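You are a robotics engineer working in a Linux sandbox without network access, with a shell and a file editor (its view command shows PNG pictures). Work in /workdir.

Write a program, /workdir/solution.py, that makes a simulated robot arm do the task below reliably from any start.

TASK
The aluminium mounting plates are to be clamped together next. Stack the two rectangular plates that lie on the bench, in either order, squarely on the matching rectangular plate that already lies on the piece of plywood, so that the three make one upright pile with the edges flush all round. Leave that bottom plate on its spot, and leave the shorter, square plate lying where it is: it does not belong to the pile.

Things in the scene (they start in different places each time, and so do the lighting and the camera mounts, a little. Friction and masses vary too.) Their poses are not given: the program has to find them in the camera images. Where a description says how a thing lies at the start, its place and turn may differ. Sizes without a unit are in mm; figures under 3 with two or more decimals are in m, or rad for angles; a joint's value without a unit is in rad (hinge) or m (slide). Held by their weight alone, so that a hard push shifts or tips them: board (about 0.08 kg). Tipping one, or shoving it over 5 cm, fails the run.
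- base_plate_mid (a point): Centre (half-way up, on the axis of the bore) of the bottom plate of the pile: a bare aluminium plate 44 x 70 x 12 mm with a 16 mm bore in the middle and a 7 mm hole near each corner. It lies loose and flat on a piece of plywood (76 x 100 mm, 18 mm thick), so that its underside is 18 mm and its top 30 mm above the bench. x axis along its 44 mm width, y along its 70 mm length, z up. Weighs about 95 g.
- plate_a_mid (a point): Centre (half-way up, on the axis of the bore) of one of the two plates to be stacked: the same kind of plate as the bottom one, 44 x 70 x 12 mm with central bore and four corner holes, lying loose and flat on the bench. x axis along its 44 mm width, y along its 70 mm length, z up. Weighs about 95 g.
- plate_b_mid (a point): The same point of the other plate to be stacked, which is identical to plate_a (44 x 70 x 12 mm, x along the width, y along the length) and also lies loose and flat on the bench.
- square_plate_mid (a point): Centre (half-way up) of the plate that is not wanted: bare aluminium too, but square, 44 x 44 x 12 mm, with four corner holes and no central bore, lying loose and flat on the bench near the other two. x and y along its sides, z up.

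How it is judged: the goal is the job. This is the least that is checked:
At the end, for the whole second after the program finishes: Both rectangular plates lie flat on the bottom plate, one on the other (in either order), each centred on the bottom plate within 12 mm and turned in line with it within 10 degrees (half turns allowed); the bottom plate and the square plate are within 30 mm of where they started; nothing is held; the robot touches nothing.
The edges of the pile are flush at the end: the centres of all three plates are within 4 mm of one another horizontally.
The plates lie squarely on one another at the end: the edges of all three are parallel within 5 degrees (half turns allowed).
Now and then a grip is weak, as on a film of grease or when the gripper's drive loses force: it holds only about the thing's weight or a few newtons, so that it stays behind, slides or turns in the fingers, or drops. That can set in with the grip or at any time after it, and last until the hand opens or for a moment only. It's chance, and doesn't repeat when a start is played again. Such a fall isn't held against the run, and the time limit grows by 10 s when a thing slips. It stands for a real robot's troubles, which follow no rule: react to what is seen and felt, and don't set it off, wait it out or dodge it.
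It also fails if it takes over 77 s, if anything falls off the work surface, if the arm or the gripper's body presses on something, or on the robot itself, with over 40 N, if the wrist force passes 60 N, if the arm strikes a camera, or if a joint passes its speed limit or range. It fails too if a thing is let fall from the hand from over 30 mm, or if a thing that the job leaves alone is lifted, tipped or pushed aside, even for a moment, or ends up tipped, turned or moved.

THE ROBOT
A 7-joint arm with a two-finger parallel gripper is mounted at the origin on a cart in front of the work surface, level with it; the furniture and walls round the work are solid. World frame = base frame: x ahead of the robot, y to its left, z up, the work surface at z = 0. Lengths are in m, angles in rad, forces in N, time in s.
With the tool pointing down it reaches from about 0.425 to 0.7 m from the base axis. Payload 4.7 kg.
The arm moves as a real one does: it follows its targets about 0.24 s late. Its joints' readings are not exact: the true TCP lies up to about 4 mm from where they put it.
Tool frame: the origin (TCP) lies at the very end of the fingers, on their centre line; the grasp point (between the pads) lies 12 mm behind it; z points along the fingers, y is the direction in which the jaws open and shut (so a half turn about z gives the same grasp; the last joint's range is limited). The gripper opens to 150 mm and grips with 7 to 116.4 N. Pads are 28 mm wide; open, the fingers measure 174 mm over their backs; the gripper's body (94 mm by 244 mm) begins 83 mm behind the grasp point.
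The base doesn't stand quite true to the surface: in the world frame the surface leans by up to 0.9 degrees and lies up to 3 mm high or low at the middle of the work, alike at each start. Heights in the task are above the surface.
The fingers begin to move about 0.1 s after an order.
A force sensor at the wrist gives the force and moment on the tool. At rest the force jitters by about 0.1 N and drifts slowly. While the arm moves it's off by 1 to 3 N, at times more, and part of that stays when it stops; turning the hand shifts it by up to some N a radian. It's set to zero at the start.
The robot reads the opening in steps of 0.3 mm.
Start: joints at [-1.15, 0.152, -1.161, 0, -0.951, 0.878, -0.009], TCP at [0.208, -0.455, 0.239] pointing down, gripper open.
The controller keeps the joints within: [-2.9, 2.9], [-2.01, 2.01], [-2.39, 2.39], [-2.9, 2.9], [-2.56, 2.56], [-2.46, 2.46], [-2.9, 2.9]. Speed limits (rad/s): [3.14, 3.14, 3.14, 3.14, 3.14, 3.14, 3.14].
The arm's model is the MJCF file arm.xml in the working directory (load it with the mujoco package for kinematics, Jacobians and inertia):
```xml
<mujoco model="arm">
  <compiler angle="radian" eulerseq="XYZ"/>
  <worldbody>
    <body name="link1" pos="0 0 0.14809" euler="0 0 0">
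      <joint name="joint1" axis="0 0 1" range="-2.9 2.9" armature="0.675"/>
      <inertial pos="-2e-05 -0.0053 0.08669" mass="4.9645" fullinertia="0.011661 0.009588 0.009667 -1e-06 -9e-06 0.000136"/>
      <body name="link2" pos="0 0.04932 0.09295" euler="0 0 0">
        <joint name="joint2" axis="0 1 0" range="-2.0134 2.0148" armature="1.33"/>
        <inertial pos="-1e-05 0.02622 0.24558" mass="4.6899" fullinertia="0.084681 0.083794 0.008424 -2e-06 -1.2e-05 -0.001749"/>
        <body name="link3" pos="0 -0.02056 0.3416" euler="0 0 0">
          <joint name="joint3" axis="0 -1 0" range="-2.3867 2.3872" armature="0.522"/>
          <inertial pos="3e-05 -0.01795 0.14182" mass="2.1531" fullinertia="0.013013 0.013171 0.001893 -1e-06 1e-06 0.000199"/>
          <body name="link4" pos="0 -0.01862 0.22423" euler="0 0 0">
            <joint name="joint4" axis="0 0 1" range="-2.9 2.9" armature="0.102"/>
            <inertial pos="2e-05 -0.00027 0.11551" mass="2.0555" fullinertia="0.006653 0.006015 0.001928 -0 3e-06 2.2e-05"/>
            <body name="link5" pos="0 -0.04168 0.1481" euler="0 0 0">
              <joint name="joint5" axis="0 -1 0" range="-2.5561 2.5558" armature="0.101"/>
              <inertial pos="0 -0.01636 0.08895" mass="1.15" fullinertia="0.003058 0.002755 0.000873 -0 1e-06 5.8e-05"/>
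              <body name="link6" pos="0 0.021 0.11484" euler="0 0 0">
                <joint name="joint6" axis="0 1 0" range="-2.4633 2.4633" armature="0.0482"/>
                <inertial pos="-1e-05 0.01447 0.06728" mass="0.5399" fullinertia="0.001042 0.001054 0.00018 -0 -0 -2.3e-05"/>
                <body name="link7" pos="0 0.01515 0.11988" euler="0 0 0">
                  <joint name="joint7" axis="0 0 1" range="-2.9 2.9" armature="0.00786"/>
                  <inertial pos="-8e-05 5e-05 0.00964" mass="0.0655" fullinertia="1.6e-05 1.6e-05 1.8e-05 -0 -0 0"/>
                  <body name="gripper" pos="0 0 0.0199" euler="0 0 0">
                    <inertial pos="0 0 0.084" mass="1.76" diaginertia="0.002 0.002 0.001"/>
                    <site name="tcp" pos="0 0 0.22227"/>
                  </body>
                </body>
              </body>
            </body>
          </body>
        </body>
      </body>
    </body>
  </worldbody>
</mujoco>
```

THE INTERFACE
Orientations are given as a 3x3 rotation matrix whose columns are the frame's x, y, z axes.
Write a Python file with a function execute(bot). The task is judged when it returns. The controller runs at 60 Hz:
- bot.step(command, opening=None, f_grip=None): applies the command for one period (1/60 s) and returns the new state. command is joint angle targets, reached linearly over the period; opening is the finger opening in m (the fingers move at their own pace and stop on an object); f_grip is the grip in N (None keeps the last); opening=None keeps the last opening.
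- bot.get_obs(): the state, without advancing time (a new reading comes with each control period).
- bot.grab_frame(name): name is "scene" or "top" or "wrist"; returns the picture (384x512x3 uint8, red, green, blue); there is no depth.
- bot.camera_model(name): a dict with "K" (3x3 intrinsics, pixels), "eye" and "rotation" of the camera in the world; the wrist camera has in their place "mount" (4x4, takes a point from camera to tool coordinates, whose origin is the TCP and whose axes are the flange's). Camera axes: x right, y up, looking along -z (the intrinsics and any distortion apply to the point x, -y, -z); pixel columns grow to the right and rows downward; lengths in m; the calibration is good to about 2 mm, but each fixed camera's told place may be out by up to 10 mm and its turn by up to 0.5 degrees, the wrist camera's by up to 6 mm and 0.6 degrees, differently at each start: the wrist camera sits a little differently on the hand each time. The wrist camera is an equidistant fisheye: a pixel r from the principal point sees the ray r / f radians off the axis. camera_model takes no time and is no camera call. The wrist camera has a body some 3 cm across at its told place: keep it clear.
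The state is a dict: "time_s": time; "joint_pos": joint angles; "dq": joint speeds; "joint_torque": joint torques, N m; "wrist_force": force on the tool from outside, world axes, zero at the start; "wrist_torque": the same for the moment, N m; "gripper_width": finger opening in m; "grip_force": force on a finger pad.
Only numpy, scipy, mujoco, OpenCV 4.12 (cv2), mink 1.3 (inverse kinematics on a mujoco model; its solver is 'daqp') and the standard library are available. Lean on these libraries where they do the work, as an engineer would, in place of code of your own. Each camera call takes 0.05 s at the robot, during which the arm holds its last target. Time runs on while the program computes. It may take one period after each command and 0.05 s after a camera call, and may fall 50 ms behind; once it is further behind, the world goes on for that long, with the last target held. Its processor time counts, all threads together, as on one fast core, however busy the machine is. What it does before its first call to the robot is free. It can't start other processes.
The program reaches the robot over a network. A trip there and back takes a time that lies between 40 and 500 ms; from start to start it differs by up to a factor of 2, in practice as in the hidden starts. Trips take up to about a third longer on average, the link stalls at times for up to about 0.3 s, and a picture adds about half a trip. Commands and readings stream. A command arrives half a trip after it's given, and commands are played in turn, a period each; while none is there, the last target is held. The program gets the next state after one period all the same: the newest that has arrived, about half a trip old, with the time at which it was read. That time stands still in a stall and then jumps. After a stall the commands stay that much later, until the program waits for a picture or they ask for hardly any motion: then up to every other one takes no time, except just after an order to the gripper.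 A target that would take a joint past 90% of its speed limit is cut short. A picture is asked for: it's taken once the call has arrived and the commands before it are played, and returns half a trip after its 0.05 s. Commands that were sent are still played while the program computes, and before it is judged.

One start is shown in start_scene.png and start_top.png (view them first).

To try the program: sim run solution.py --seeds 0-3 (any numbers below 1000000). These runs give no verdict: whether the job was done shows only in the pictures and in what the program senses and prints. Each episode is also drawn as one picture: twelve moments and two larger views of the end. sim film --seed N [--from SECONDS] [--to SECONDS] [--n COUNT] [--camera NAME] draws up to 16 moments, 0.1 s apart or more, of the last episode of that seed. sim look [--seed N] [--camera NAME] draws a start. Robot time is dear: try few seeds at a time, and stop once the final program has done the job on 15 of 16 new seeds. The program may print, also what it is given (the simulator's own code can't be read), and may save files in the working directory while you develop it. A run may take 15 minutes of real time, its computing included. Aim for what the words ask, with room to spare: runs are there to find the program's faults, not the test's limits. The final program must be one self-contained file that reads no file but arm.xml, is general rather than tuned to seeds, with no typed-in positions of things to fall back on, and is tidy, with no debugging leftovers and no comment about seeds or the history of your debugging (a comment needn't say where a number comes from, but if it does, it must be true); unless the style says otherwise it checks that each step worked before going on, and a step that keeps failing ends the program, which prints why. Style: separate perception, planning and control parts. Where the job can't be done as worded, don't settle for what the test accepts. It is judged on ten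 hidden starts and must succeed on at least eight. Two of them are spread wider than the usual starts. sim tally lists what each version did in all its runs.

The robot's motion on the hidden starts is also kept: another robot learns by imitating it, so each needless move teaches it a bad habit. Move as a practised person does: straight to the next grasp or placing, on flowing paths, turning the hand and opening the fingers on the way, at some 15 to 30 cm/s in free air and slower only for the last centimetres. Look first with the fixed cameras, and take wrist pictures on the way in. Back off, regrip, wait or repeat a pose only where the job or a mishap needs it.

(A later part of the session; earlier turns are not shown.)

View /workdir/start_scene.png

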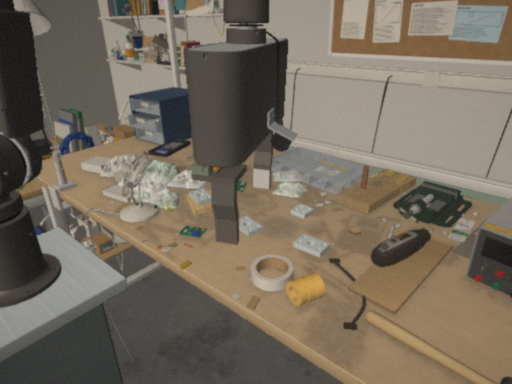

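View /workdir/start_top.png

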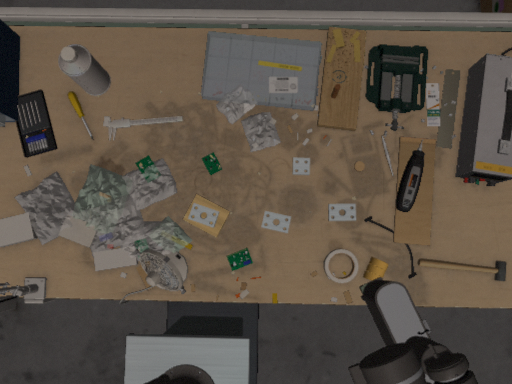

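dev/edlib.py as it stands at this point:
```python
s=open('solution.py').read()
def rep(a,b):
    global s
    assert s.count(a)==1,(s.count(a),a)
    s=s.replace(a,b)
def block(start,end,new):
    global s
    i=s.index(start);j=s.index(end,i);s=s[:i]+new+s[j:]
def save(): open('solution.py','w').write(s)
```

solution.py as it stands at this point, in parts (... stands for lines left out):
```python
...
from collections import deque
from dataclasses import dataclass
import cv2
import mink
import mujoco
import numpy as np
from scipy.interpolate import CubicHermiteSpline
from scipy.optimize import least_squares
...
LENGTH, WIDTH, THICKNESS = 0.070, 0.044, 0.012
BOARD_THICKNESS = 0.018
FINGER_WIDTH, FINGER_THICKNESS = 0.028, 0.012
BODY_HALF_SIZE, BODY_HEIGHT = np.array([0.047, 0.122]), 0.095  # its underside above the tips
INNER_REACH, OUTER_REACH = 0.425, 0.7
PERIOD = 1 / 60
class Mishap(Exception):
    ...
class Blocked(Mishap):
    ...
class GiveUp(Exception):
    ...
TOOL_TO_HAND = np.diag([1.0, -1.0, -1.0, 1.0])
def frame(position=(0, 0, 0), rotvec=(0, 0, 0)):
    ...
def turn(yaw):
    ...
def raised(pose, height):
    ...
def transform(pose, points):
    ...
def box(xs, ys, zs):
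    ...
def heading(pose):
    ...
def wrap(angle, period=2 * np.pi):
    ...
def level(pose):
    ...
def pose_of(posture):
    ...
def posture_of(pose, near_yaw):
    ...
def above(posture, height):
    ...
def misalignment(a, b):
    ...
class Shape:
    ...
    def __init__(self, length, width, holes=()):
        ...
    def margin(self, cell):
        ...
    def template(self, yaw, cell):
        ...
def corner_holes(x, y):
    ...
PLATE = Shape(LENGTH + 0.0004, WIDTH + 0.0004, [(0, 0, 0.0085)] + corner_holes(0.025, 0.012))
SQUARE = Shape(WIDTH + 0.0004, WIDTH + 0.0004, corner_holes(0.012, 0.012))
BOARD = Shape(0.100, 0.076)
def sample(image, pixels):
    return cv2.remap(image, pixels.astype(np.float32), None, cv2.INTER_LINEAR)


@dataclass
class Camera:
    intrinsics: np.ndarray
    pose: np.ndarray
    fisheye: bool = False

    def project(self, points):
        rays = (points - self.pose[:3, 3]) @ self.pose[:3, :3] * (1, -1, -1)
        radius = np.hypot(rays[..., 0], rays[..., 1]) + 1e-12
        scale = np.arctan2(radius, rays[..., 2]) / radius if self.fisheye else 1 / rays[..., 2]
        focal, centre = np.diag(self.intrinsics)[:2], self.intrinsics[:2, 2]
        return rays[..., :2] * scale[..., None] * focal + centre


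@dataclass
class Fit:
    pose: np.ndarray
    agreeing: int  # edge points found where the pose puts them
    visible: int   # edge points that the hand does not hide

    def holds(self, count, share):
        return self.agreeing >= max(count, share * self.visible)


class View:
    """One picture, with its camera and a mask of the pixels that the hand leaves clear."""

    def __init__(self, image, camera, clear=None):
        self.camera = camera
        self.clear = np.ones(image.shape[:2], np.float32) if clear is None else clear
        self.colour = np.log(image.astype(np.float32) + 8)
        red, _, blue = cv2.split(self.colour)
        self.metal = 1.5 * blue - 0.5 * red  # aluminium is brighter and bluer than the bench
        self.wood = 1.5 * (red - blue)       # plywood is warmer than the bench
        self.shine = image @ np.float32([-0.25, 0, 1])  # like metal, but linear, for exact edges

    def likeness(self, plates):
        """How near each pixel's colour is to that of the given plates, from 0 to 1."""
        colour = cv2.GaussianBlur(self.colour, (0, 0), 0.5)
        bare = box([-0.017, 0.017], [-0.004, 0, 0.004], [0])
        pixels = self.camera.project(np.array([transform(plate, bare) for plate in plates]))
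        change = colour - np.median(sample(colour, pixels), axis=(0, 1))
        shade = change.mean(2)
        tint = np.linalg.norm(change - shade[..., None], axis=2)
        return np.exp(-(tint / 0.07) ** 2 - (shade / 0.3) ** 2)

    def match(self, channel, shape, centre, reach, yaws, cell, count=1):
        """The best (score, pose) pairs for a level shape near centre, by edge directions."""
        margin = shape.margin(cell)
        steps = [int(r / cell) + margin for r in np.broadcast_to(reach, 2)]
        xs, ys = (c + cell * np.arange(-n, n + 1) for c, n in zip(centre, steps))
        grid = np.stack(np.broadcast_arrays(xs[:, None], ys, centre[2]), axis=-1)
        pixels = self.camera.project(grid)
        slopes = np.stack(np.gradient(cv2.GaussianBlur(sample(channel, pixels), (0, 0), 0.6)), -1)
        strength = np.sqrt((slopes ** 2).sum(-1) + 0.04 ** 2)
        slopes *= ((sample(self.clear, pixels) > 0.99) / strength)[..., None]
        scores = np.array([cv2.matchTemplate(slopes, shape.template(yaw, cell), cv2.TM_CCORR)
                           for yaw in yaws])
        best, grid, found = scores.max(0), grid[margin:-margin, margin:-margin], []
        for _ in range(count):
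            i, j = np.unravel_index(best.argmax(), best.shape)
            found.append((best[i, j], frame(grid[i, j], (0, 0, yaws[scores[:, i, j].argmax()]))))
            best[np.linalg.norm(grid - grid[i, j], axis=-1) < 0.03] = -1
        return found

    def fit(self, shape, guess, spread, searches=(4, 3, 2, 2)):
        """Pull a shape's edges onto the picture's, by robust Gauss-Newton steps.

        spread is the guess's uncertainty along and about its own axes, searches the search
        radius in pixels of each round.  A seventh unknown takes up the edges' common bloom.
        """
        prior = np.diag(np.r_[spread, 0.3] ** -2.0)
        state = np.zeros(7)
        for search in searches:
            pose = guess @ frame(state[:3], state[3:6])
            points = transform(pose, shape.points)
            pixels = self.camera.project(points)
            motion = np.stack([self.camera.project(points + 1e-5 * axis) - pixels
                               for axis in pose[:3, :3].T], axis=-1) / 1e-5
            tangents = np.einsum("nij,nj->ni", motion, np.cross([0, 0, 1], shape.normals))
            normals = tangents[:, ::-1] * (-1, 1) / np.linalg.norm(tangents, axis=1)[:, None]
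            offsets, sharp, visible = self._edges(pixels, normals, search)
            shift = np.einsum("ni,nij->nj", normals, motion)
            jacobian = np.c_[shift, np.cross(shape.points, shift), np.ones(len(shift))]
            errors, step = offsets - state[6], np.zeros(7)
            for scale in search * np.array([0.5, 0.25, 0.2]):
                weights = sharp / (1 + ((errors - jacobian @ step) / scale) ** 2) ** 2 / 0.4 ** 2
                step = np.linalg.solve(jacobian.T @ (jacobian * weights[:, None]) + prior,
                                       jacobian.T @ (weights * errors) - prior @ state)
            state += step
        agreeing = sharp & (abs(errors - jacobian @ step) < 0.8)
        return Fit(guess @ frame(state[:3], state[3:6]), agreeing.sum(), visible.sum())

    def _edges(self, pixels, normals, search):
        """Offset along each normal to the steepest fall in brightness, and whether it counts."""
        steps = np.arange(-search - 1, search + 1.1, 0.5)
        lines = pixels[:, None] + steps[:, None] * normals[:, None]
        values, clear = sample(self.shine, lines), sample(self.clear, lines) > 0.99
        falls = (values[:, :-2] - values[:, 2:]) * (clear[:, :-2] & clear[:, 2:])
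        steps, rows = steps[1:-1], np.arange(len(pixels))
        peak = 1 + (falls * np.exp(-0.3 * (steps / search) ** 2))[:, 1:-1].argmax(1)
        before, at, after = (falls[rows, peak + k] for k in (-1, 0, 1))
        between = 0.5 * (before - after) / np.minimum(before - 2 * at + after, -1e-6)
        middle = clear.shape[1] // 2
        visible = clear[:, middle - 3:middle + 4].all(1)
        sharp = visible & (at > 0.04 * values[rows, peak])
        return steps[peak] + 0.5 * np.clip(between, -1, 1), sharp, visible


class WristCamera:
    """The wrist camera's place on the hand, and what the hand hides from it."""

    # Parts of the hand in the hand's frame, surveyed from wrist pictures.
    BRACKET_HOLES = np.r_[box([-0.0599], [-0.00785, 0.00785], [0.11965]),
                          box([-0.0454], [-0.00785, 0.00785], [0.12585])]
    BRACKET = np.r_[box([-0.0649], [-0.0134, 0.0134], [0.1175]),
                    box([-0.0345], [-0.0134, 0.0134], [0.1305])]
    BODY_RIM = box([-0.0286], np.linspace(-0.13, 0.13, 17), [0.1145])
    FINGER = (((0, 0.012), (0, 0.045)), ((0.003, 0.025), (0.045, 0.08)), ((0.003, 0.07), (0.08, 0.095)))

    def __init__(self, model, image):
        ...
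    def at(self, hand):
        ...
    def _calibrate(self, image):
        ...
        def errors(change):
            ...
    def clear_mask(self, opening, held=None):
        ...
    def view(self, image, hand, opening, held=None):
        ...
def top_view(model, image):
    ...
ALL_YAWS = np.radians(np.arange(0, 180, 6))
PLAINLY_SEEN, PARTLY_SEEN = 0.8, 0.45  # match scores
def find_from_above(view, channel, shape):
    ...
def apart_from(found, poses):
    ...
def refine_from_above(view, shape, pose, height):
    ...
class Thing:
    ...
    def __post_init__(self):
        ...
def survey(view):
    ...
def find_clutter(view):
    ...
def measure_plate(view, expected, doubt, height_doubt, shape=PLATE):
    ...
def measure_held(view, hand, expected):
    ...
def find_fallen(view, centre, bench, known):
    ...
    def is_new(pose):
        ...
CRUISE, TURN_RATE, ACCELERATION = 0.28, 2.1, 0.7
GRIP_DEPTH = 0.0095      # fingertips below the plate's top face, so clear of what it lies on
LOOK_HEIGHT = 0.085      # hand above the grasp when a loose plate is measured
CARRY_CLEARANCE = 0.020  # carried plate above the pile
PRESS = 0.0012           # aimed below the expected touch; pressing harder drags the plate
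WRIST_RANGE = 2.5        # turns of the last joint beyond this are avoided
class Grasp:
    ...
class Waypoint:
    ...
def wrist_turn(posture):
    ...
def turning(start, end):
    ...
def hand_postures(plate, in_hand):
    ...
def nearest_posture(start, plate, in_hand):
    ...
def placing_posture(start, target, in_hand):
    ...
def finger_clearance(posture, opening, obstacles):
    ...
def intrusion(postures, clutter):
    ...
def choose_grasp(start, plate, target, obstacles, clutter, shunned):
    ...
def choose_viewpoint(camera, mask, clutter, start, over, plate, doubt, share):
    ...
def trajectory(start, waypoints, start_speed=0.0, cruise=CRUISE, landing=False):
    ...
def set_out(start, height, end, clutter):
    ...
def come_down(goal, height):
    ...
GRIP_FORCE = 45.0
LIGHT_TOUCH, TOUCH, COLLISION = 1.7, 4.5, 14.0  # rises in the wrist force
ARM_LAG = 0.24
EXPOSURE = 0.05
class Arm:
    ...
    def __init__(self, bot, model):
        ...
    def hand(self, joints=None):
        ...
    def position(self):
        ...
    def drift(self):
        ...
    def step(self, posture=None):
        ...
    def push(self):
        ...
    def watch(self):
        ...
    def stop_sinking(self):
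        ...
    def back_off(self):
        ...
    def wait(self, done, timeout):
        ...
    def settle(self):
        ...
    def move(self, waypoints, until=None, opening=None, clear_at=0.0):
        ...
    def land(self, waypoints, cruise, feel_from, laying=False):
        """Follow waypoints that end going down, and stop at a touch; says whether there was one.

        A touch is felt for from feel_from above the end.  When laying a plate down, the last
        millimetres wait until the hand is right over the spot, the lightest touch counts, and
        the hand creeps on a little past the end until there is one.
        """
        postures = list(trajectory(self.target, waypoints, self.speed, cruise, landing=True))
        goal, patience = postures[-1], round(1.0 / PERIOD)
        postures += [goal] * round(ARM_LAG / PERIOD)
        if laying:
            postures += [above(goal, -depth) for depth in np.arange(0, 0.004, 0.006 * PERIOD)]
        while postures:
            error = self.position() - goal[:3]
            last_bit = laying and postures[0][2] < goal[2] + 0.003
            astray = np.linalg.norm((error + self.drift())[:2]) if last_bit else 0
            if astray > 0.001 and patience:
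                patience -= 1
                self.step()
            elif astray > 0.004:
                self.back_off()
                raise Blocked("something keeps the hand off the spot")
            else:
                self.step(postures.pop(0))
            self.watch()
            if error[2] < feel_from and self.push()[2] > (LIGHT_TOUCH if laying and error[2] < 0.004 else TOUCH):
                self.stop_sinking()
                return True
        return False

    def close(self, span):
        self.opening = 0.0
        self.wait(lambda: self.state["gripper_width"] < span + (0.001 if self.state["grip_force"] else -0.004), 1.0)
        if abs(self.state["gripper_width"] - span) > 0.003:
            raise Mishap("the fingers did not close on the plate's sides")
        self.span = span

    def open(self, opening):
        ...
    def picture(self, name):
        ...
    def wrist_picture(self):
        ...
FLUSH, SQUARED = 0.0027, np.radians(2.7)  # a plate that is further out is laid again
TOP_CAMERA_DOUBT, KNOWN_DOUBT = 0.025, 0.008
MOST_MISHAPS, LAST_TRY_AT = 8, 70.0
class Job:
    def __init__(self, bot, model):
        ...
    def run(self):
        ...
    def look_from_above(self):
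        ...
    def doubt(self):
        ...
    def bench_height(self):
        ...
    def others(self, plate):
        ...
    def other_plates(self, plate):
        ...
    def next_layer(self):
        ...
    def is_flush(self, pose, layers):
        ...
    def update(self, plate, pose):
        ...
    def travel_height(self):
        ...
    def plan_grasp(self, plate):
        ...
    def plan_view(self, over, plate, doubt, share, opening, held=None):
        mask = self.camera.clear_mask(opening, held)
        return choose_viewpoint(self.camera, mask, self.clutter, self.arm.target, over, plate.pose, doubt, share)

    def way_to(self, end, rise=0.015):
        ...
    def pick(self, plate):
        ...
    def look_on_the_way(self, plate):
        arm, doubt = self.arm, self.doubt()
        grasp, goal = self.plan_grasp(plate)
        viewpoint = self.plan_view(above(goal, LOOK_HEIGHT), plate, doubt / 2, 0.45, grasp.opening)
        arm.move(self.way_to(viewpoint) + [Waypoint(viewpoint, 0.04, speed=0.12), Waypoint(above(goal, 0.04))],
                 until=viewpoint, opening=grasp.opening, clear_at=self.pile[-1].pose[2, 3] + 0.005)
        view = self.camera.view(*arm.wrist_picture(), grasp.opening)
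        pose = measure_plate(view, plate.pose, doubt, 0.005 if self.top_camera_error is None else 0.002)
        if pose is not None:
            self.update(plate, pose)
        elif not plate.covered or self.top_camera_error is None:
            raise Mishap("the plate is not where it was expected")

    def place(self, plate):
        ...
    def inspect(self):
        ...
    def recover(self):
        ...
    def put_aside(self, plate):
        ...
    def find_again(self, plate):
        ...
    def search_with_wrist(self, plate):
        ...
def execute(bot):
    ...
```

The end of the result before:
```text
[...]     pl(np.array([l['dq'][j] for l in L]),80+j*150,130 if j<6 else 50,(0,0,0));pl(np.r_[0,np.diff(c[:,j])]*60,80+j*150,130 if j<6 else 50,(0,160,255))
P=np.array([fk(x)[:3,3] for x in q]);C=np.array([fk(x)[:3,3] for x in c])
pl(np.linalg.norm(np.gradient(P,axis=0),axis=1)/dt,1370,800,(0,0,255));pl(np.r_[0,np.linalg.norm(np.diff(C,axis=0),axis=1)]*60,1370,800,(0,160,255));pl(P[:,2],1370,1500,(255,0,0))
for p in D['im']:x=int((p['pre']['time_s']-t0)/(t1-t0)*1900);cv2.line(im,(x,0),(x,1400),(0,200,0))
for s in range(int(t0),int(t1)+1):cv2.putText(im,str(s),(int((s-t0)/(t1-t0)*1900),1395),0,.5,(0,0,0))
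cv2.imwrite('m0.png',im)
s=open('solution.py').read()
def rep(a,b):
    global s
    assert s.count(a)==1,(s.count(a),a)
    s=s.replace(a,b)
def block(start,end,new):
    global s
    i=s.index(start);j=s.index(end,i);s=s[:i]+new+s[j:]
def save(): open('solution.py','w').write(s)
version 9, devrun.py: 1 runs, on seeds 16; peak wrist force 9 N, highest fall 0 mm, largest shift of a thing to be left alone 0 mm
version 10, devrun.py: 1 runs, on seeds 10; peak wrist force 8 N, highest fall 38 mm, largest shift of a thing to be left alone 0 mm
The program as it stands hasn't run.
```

```bash
cd /workdir && cat > dev/ed10.py <<'EOF'
from edlib import *
import edlib
rep('''    FINGER = (((0, 0.012), (0, 0.045)), ((0.003, 0.025), (0.045, 0.08)), ((0.003, 0.07), (0.08, 0.095)))
''','''    # A finger as three blocks: (from, to) outward of its pad, and (from, to) above its tip.
    FINGER = (((0, 0.012), (0, 0.045)), ((0.003, 0.025), (0.045, 0.08)), ((0.003, 0.07), (0.08, 0.095)))
''')
rep('''            if error[2] < feel_from and self.push()[2] > (LIGHT_TOUCH if laying and error[2] < 0.004 else TOUCH):
''','''            threshold = LIGHT_TOUCH if laying and error[2] < 0.004 else TOUCH
            if error[2] < feel_from and self.push()[2] > threshold:
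''')
rep('''        self.opening = 0.0
        self.wait(lambda: self.state["gripper_width"] < span + (0.001 if self.state["grip_force"] else -0.004), 1.0)
''','''        def gripping_or_empty():
            return self.state["gripper_width"] < span + (0.001 if self.state["grip_force"] else -0.004)

        self.opening = 0.0
        self.wait(gripping_or_empty, 1.0)
''')
rep('''        return choose_viewpoint(self.camera, mask, self.clutter, self.arm.target, over, plate.pose, doubt, share)
''','''        return choose_viewpoint(self.camera, mask, self.clutter, self.arm.target, over, plate.pose,
                                doubt, share)
''')
rep('''        arm.move(self.way_to(viewpoint) + [Waypoint(viewpoint, 0.04, speed=0.12), Waypoint(above(goal, 0.04))],
                 until=viewpoint, opening=grasp.opening, clear_at=self.pile[-1].pose[2, 3] + 0.005)
''','''        way = self.way_to(viewpoint) + [Waypoint(viewpoint, 0.04, speed=0.12), Waypoint(above(goal, 0.04))]
        arm.move(way, until=viewpoint, opening=grasp.opening, clear_at=self.pile[-1].pose[2, 3] + 0.005)
''')
save()
EOF
PYTHONPATH=dev python dev/ed10.py && python -m py_compile solution.py && sim run solution.py --seeds 1000-1003
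```

```text
seed 1000: ran (17.62 s, 0.36 s of it while the program computed)
  peaks (forces smoothed over 0.04 s; joint_speed as a share of its limit): {'wrist_N': 8.72, 'joint_speed': 0.26}
  printed:
    Stacked: centres within 2.0 mm, edges within 0.1 degrees.
seed 1001: ran (18.17 s, 0.35 s of it while the program computed)
  peaks (forces smoothed over 0.04 s; joint_speed as a share of its limit): {'wrist_N': 7.27, 'joint_speed': 0.63}
  printed:
    Stacked: centres within 0.6 mm, edges within 0.2 degrees.
seed 1002: ran (18.12 s, 0.34 s of it while the program computed)
  peaks (forces smoothed over 0.04 s; joint_speed as a share of its limit): {'wrist_N': 7.32, 'joint_speed': 0.26}
  printed:
    Stacked: centres within 1.6 mm, edges within 0.4 degrees.
seed 1003: ran (18.77 s, 0.37 s of it while the program computed)
  peaks (forces smoothed over 0.04 s; joint_speed as a share of its limit): {'wrist_N': 8.71, 'joint_speed': 0.39}
  printed:
    Stacked: centres within 1.4 mm, edges within 0.6 degrees.
seed 1000 drawn, picture: /workdir/pics/film_23_1000.png
seed 1001 drawn, picture: /workdir/pics/film_23_1001.png
seed 1002 drawn, picture: /workdir/pics/film_23_1002.png
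seed 1003 drawn, picture: /workdir/pics/film_23_1003.png
4 run
```

View /workdir/pics/film_23_1000.png

```bash
cd /workdir && cat > dev/ends.py <<'EOF'
import sys,cv2,glob,numpy as np
rows=[]
for s in sys.argv[1:]:
    f=sorted(glob.glob(f'pics/film_*_{s}.png'),key=lambda p:int(p.split('_')[1]))[-1]
    im=cv2.imread(f)[675:].copy();cv2.putText(im,s,(200,30),0,1,(0,255,255),2);rows.append(im)
cv2.imwrite('m0.png',np.vstack(rows))
EOF
python dev/ends.py 1001 1002 1003
```

View /workdir/m0.png

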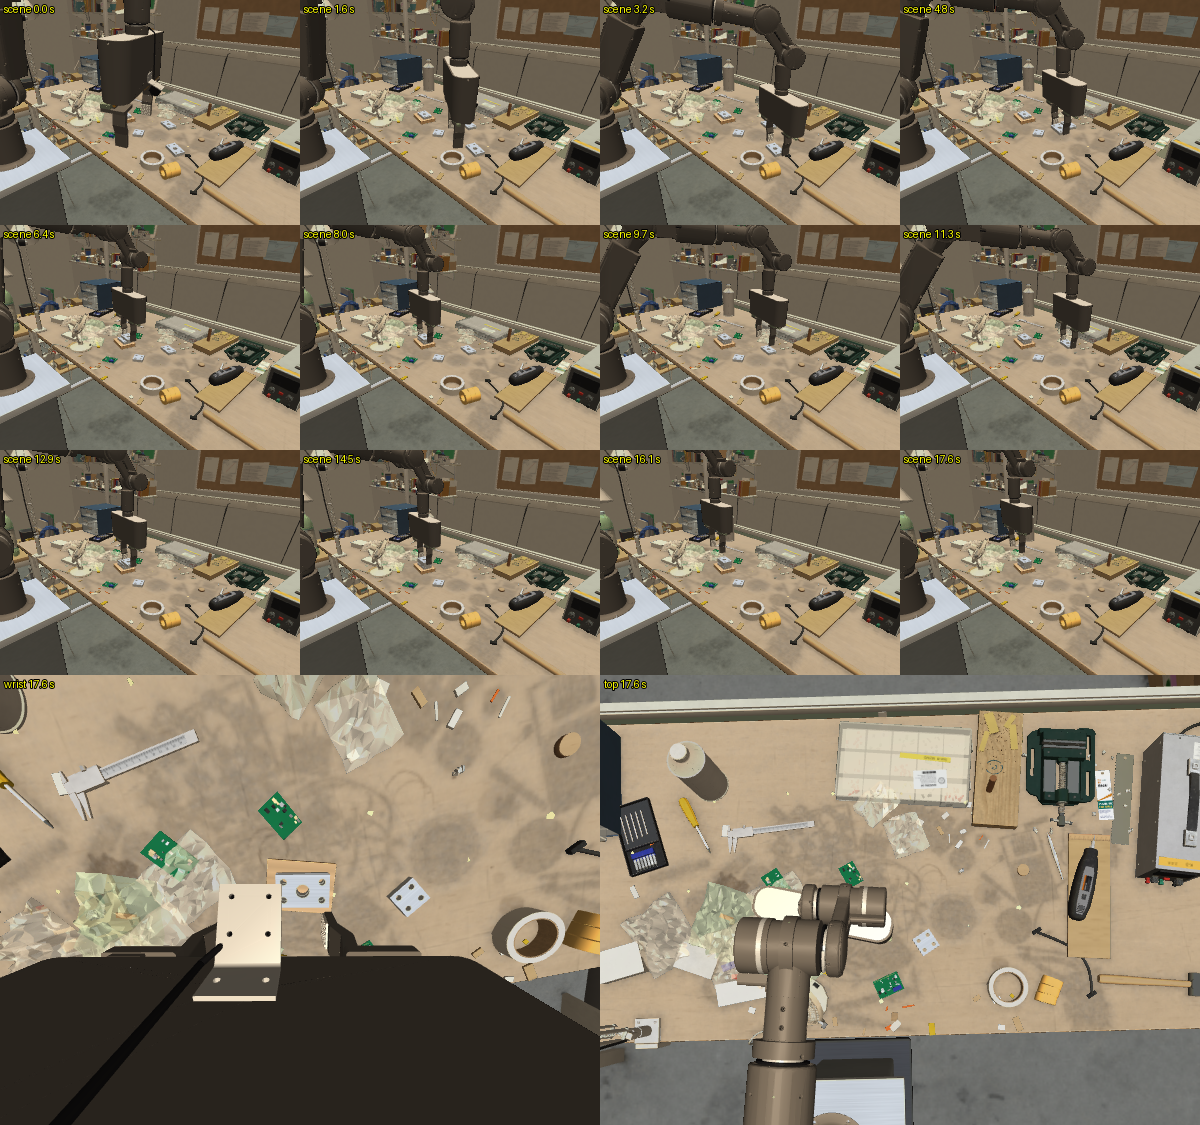

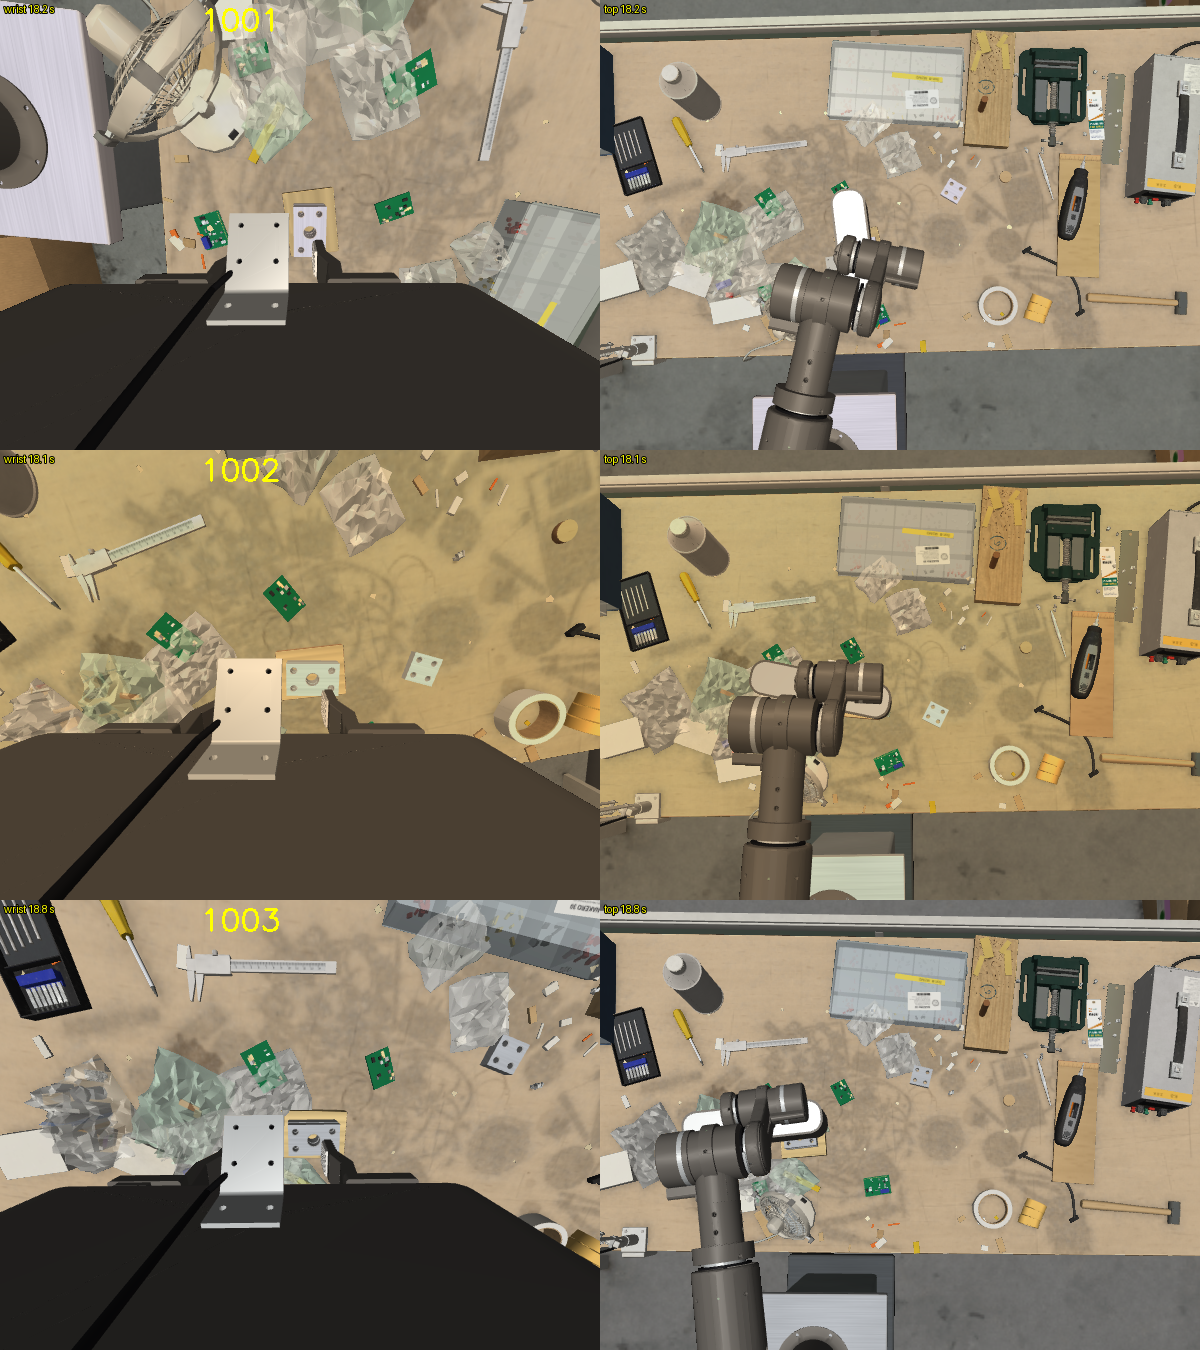

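```bash
cd /workdir && sim run solution.py --seeds 1004-1007; python dev/ends.py 1004 1005 1006 1007
```

View /workdir/m0.png

```text
seed 1004: ran (17.67 s, 0.34 s of it while the program computed)
  peaks (forces smoothed over 0.04 s; joint_speed as a share of its limit): {'wrist_N': 8.62, 'joint_speed': 0.61}
  printed:
    Stacked: centres within 1.7 mm, edges within 0.1 degrees.
seed 1005: ran (18.76 s, 0.33 s of it while the program computed)
  peaks (forces smoothed over 0.04 s; joint_speed as a share of its limit): {'wrist_N': 6.67, 'joint_speed': 0.66}
  printed:
    Stacked: centres within 1.1 mm, edges within 0.3 degrees.
seed 1006: ran (19.23 s, 0.36 s of it while the program computed)
  peaks (forces smoothed over 0.04 s; joint_speed as a share of its limit): {'wrist_N': 7.2, 'joint_speed': 0.44}
  printed:
    Stacked: centres within 1.4 mm, edges within 0.1 degrees.
seed 1007: ran (18.42 s, 0.35 s of it while the program computed)
  peaks (forces smoothed over 0.04 s; joint_speed as a share of its limit): {'wrist_N': 5.96, 'joint_speed': 0.29}
  printed:
    Stacked: centres within 1.4 mm, edges within 0.4 degrees.
seed 1004 drawn, picture: /workdir/pics/film_27_1004.png
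seed 1005 drawn, picture: /workdir/pics/film_27_1005.png
seed 1006 drawn, picture: /workdir/pics/film_27_1006.png
seed 1007 drawn, picture: /workdir/pics/film_27_1007.png
4 run
```

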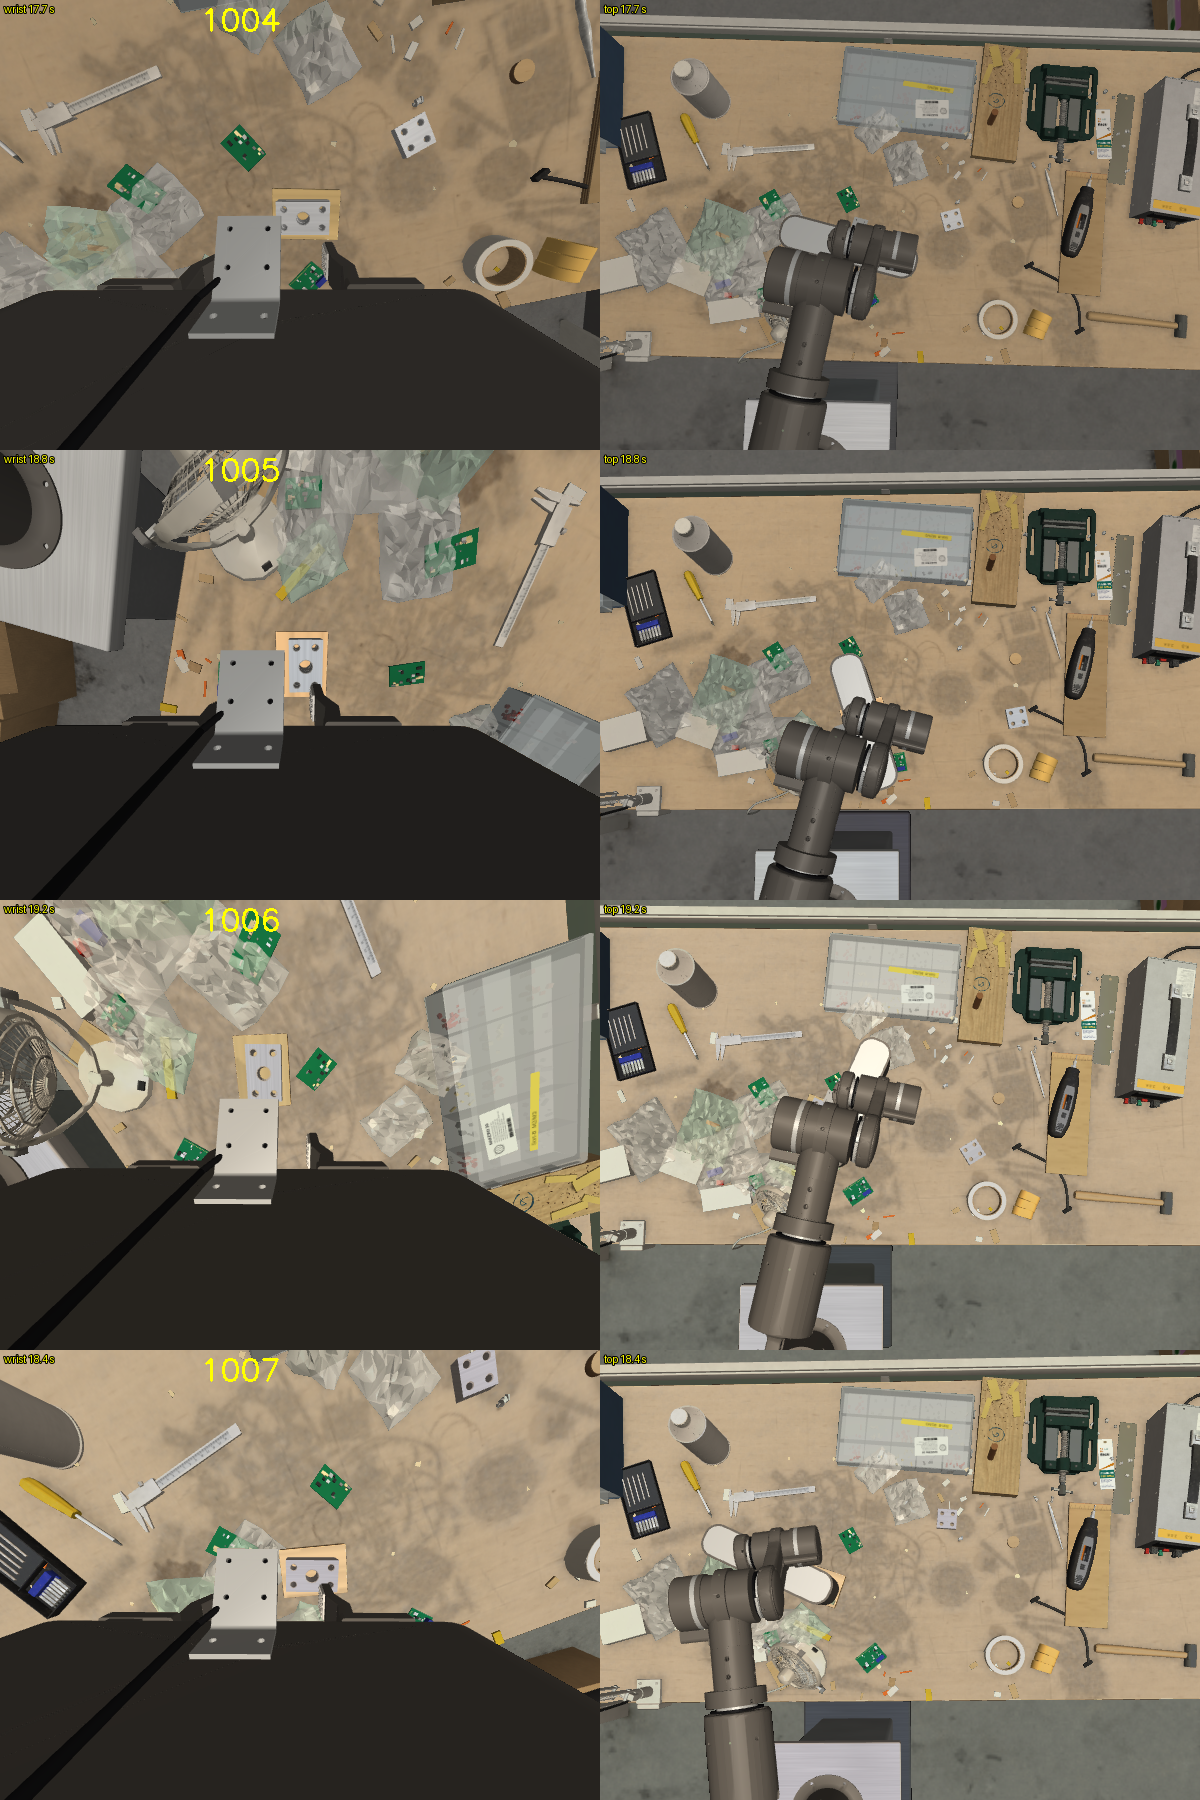

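```bash
cd /workdir && sim run solution.py --seeds 1008-1011; python dev/ends.py 1008 1009 1010 1011
```

View /workdir/m0.png

```text
seed 1008: ran (19.15 s, 0.33 s of it while the program computed)
  peaks (forces smoothed over 0.04 s; joint_speed as a share of its limit): {'wrist_N': 6.73, 'joint_speed': 0.45}
  printed:
    Stacked: centres within 1.4 mm, edges within 0.5 degrees.
seed 1009: ran (24.95 s, 0.59 s of it while the program computed)
  peaks (forces smoothed over 0.04 s; joint_speed as a share of its limit): {'wrist_N': 13.36, 'joint_speed': 0.67}
  printed:
    16.4 s: the top plate is out of line
    Stacked: centres within 1.1 mm, edges within 0.3 degrees.
seed 1010: ran (19.38 s, 0.34 s of it while the program computed)
  peaks (forces smoothed over 0.04 s; joint_speed as a share of its limit): {'wrist_N': 10.67, 'joint_speed': 0.47}
  printed:
    Stacked: centres within 1.6 mm, edges within 0.1 degrees.
seed 1011: ran (23.53 s, 0.57 s of it while the program computed)
  peaks (forces smoothed over 0.04 s; joint_speed as a share of its limit): {'wrist_N': 10.28, 'joint_speed': 0.65}
  printed:
    15.1 s: the plate did not come to lie flush
    Stacked: centres within 0.9 mm, edges within 0.1 degrees.
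seed 1008 drawn, picture: /workdir/pics/film_31_1008.png
seed 1009 drawn, picture: /workdir/pics/film_31_1009.png
seed 1010 drawn, picture: /workdir/pics/film_31_1010.png
seed 1011 drawn, picture: /workdir/pics/film_31_1011.png
4 run
```

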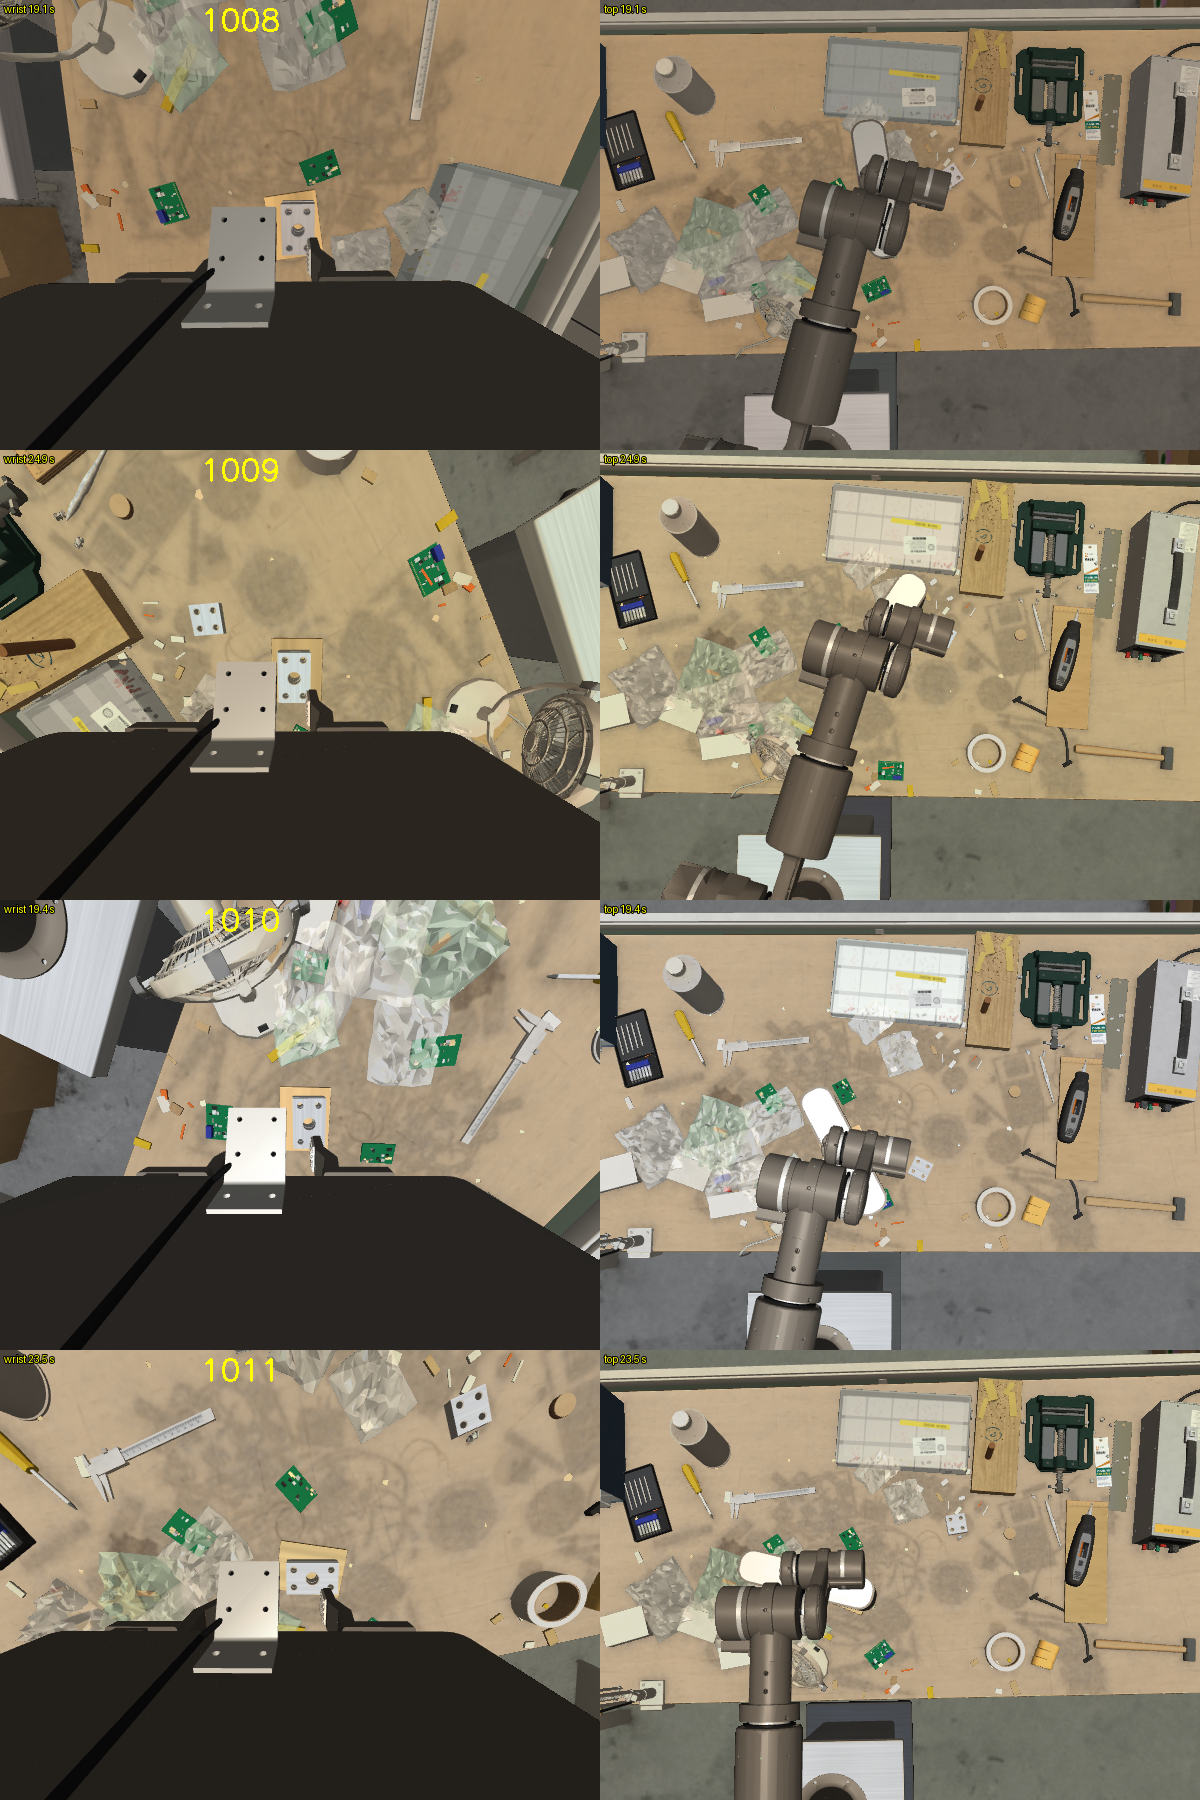

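```bash
cd /workdir && sim film --seed 1009 --from 13.4 --to 17.9 --n 16 --camera wrist; sim film --seed 1011 --from 12.6 --to 17.1 --n 16 --camera wrist
```

```text
picture: /workdir/pics/part_2_1009.png
picture: /workdir/pics/part_3_1011.png
```

View /workdir/pics/part_2_1009.png

View /workdir/pics/part_3_1011.png

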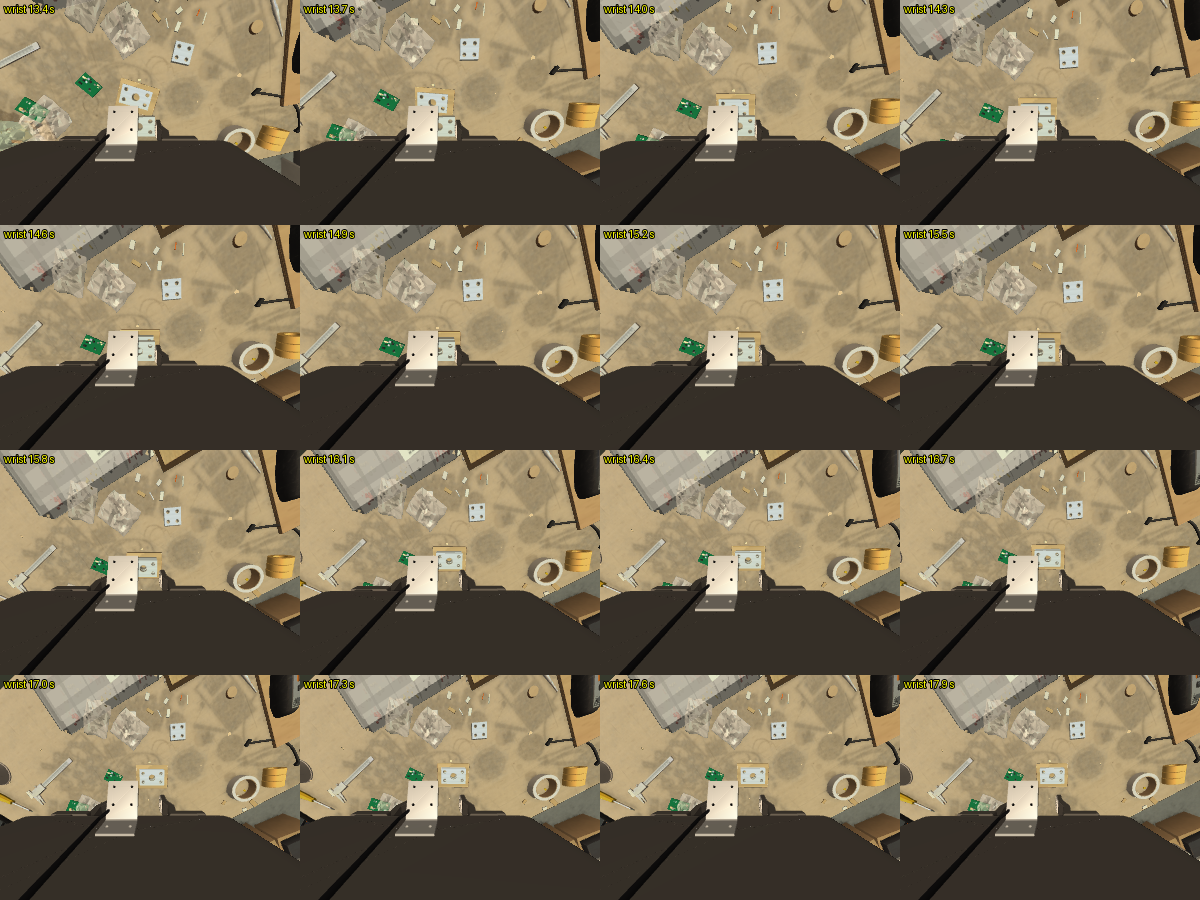

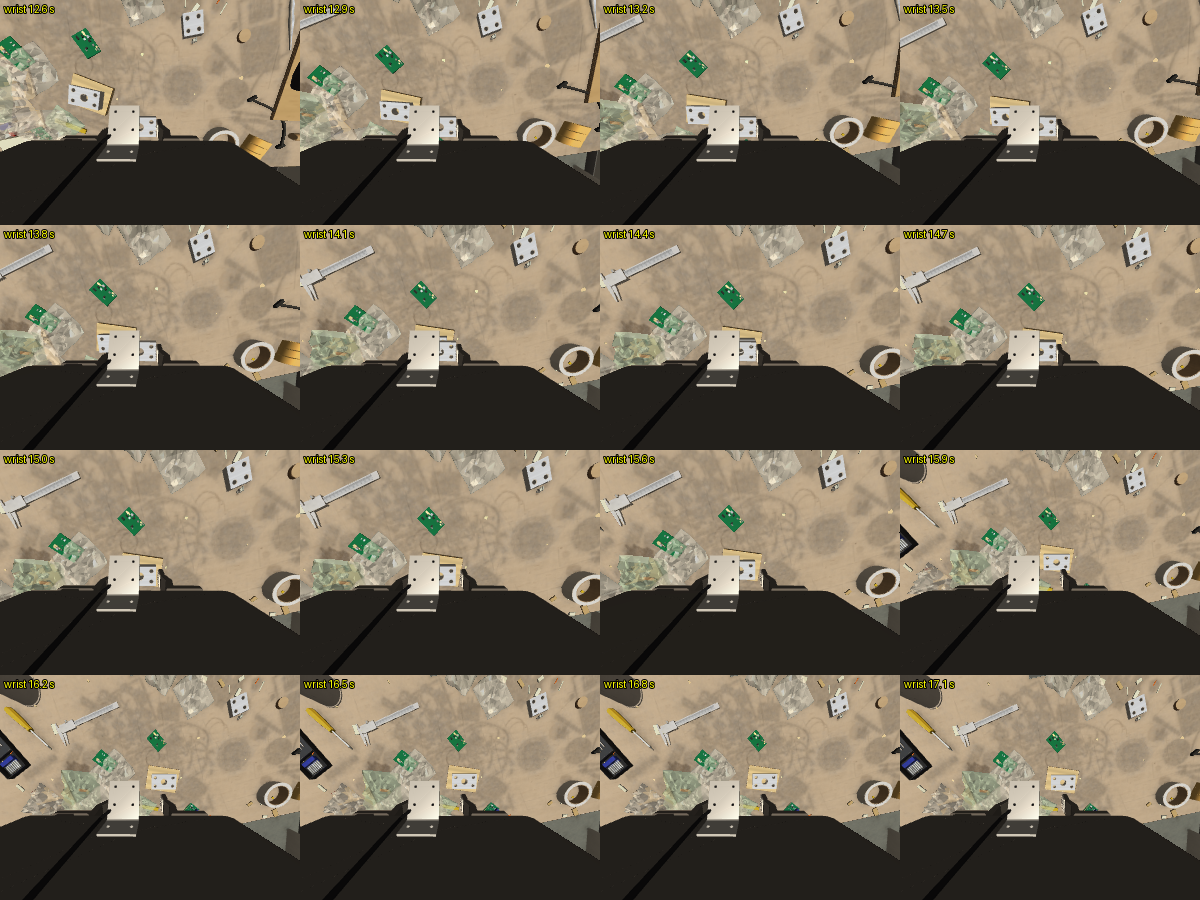

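```bash
cd /workdir && cat solution.py dev/tail.py > devrun.py; sim run devrun.py --seeds 1009; sim run devrun.py --seeds 1011
```

```text
seed 1009: ran (19.92 s, 0.31 s of it while the program computed)
  peaks (forces smoothed over 0.04 s; joint_speed as a share of its limit): {'wrist_N': 6.08, 'joint_speed': 0.67}
  printed:
       mount [-80.5  24.  205.1] [ -78.8  -22.2 -202.4] [297.3 256.3 189.5]
       1.9 measure_plate [ 481.  -409.    18.7] d=[0.  9.  6.7] -0.4 153 153
       3.3 land False [-1.4 -2.1  2.8]
       6.1 measure_held [ 0.7 -0.5  8.5] d=[-0.3 -0.5 -0.5] 0.2 51 55
       6.1 measure_plate [ 539.1 -157.8   34.5] d=[ 0.2 -1.4 -2.2] -0.6 152 152
       7.7 land True [-0.  -0.2  1.2]
       8.0 measure_plate [ 539.4 -158.2   46.1] d=[ 0.3 -0.2 -0.4] 0.0 77 77
       9.2 measure_plate [ 397.2 -153.9   18.7] d=[ 1.2 -0.5  0. ] -0.8 59 59
       10.5 land False [ 0.5 -0.   2.4]
       13.3 measure_held [ 0.1 -0.4  9.3] d=[ 0.3 -0.4  0.2] 0.2 68 74
       13.3 measure_plate [ 539.6 -158.3   46.2] d=[ 0.2 -0.   0.1] 0.2 85 86
       14.3 land True [ 0.3 -0.3  3. ]
       14.6 measure_plate [ 539.8 -157.9   58.3] d=[0.4 0.2 0.1] 0.2 82 93
       15.8 measure_plate [ 539.3 -157.5   58.9] d=[-0.4  0.4  0.6] -0.2 155 155
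    Stacked: centres within 0.8 mm, edges within 0.2 degrees.
       done at 15.8
       TOPCHECK [ 0.2 -0.6] 0.0 square [np.float64(0.011050456646771149)]
       id 3715
seed 1009 drawn, picture: /workdir/pics/film_32_1009.png
1 run
seed 1011: ran (21.1 s, 0.31 s of it while the program computed)
  peaks (forces smoothed over 0.04 s; joint_speed as a share of its limit): {'wrist_N': 10.44, 'joint_speed': 0.65}
  printed:
       mount [-80.2  22.7 204.6] [ -78.8  -22.2 -202.4] [297.3 256.3 189.5]
       2.3 measure_plate [ 488.1 -397.2   18.1] d=[-12.   -3.4   6.1] -0.1 160 160
       3.4 land False [-1.2 -0.8  2.6]
       5.7 measure_held [-0.3  0.4  9.2] d=[-0.   0.4  0.2] 0.0 68 71
       5.7 measure_plate [481.1 -40.7  33.3] d=[-1.  -0.3 -2.8] -0.3 121 121
       7.4 land True [ 0.7 -0.   2.6]
       7.8 measure_plate [482.  -40.6  45.4] d=[0.2 0.1 0.2] 0.1 89 90
       9.8 measure_plate [ 345.1 -277.    18.1] d=[0.3 2.5 0. ] -0.0 123 123
       10.8 land False [-0.3 -0.4  2. ]
       13.3 measure_held [1.3 0.5 9.3] d=[1.3 0.5 0.1] 0.0 66 72
       13.3 measure_plate [482.3 -41.3  45.4] d=[ 0.3 -0.7 -0.1] -0.2 121 121
       15.1 land True [ 0.4 -0.   1.8]
       15.4 measure_plate [482.  -40.6  57.7] d=[0.5 0.1 0.3] 0.1 89 90
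       16.7 measure_plate [481.7 -40.8  57.6] d=[-0.3 -0.3 -0.1] 0.1 161 163
    Stacked: centres within 1.3 mm, edges within 0.2 degrees.
       done at 16.7
       TOPCHECK [ 1.4 -1.1] 0.2 square [np.float64(0.017777386577725412)]
       id 5547
seed 1011 drawn, picture: /workdir/pics/film_33_1011.png
1 run
```

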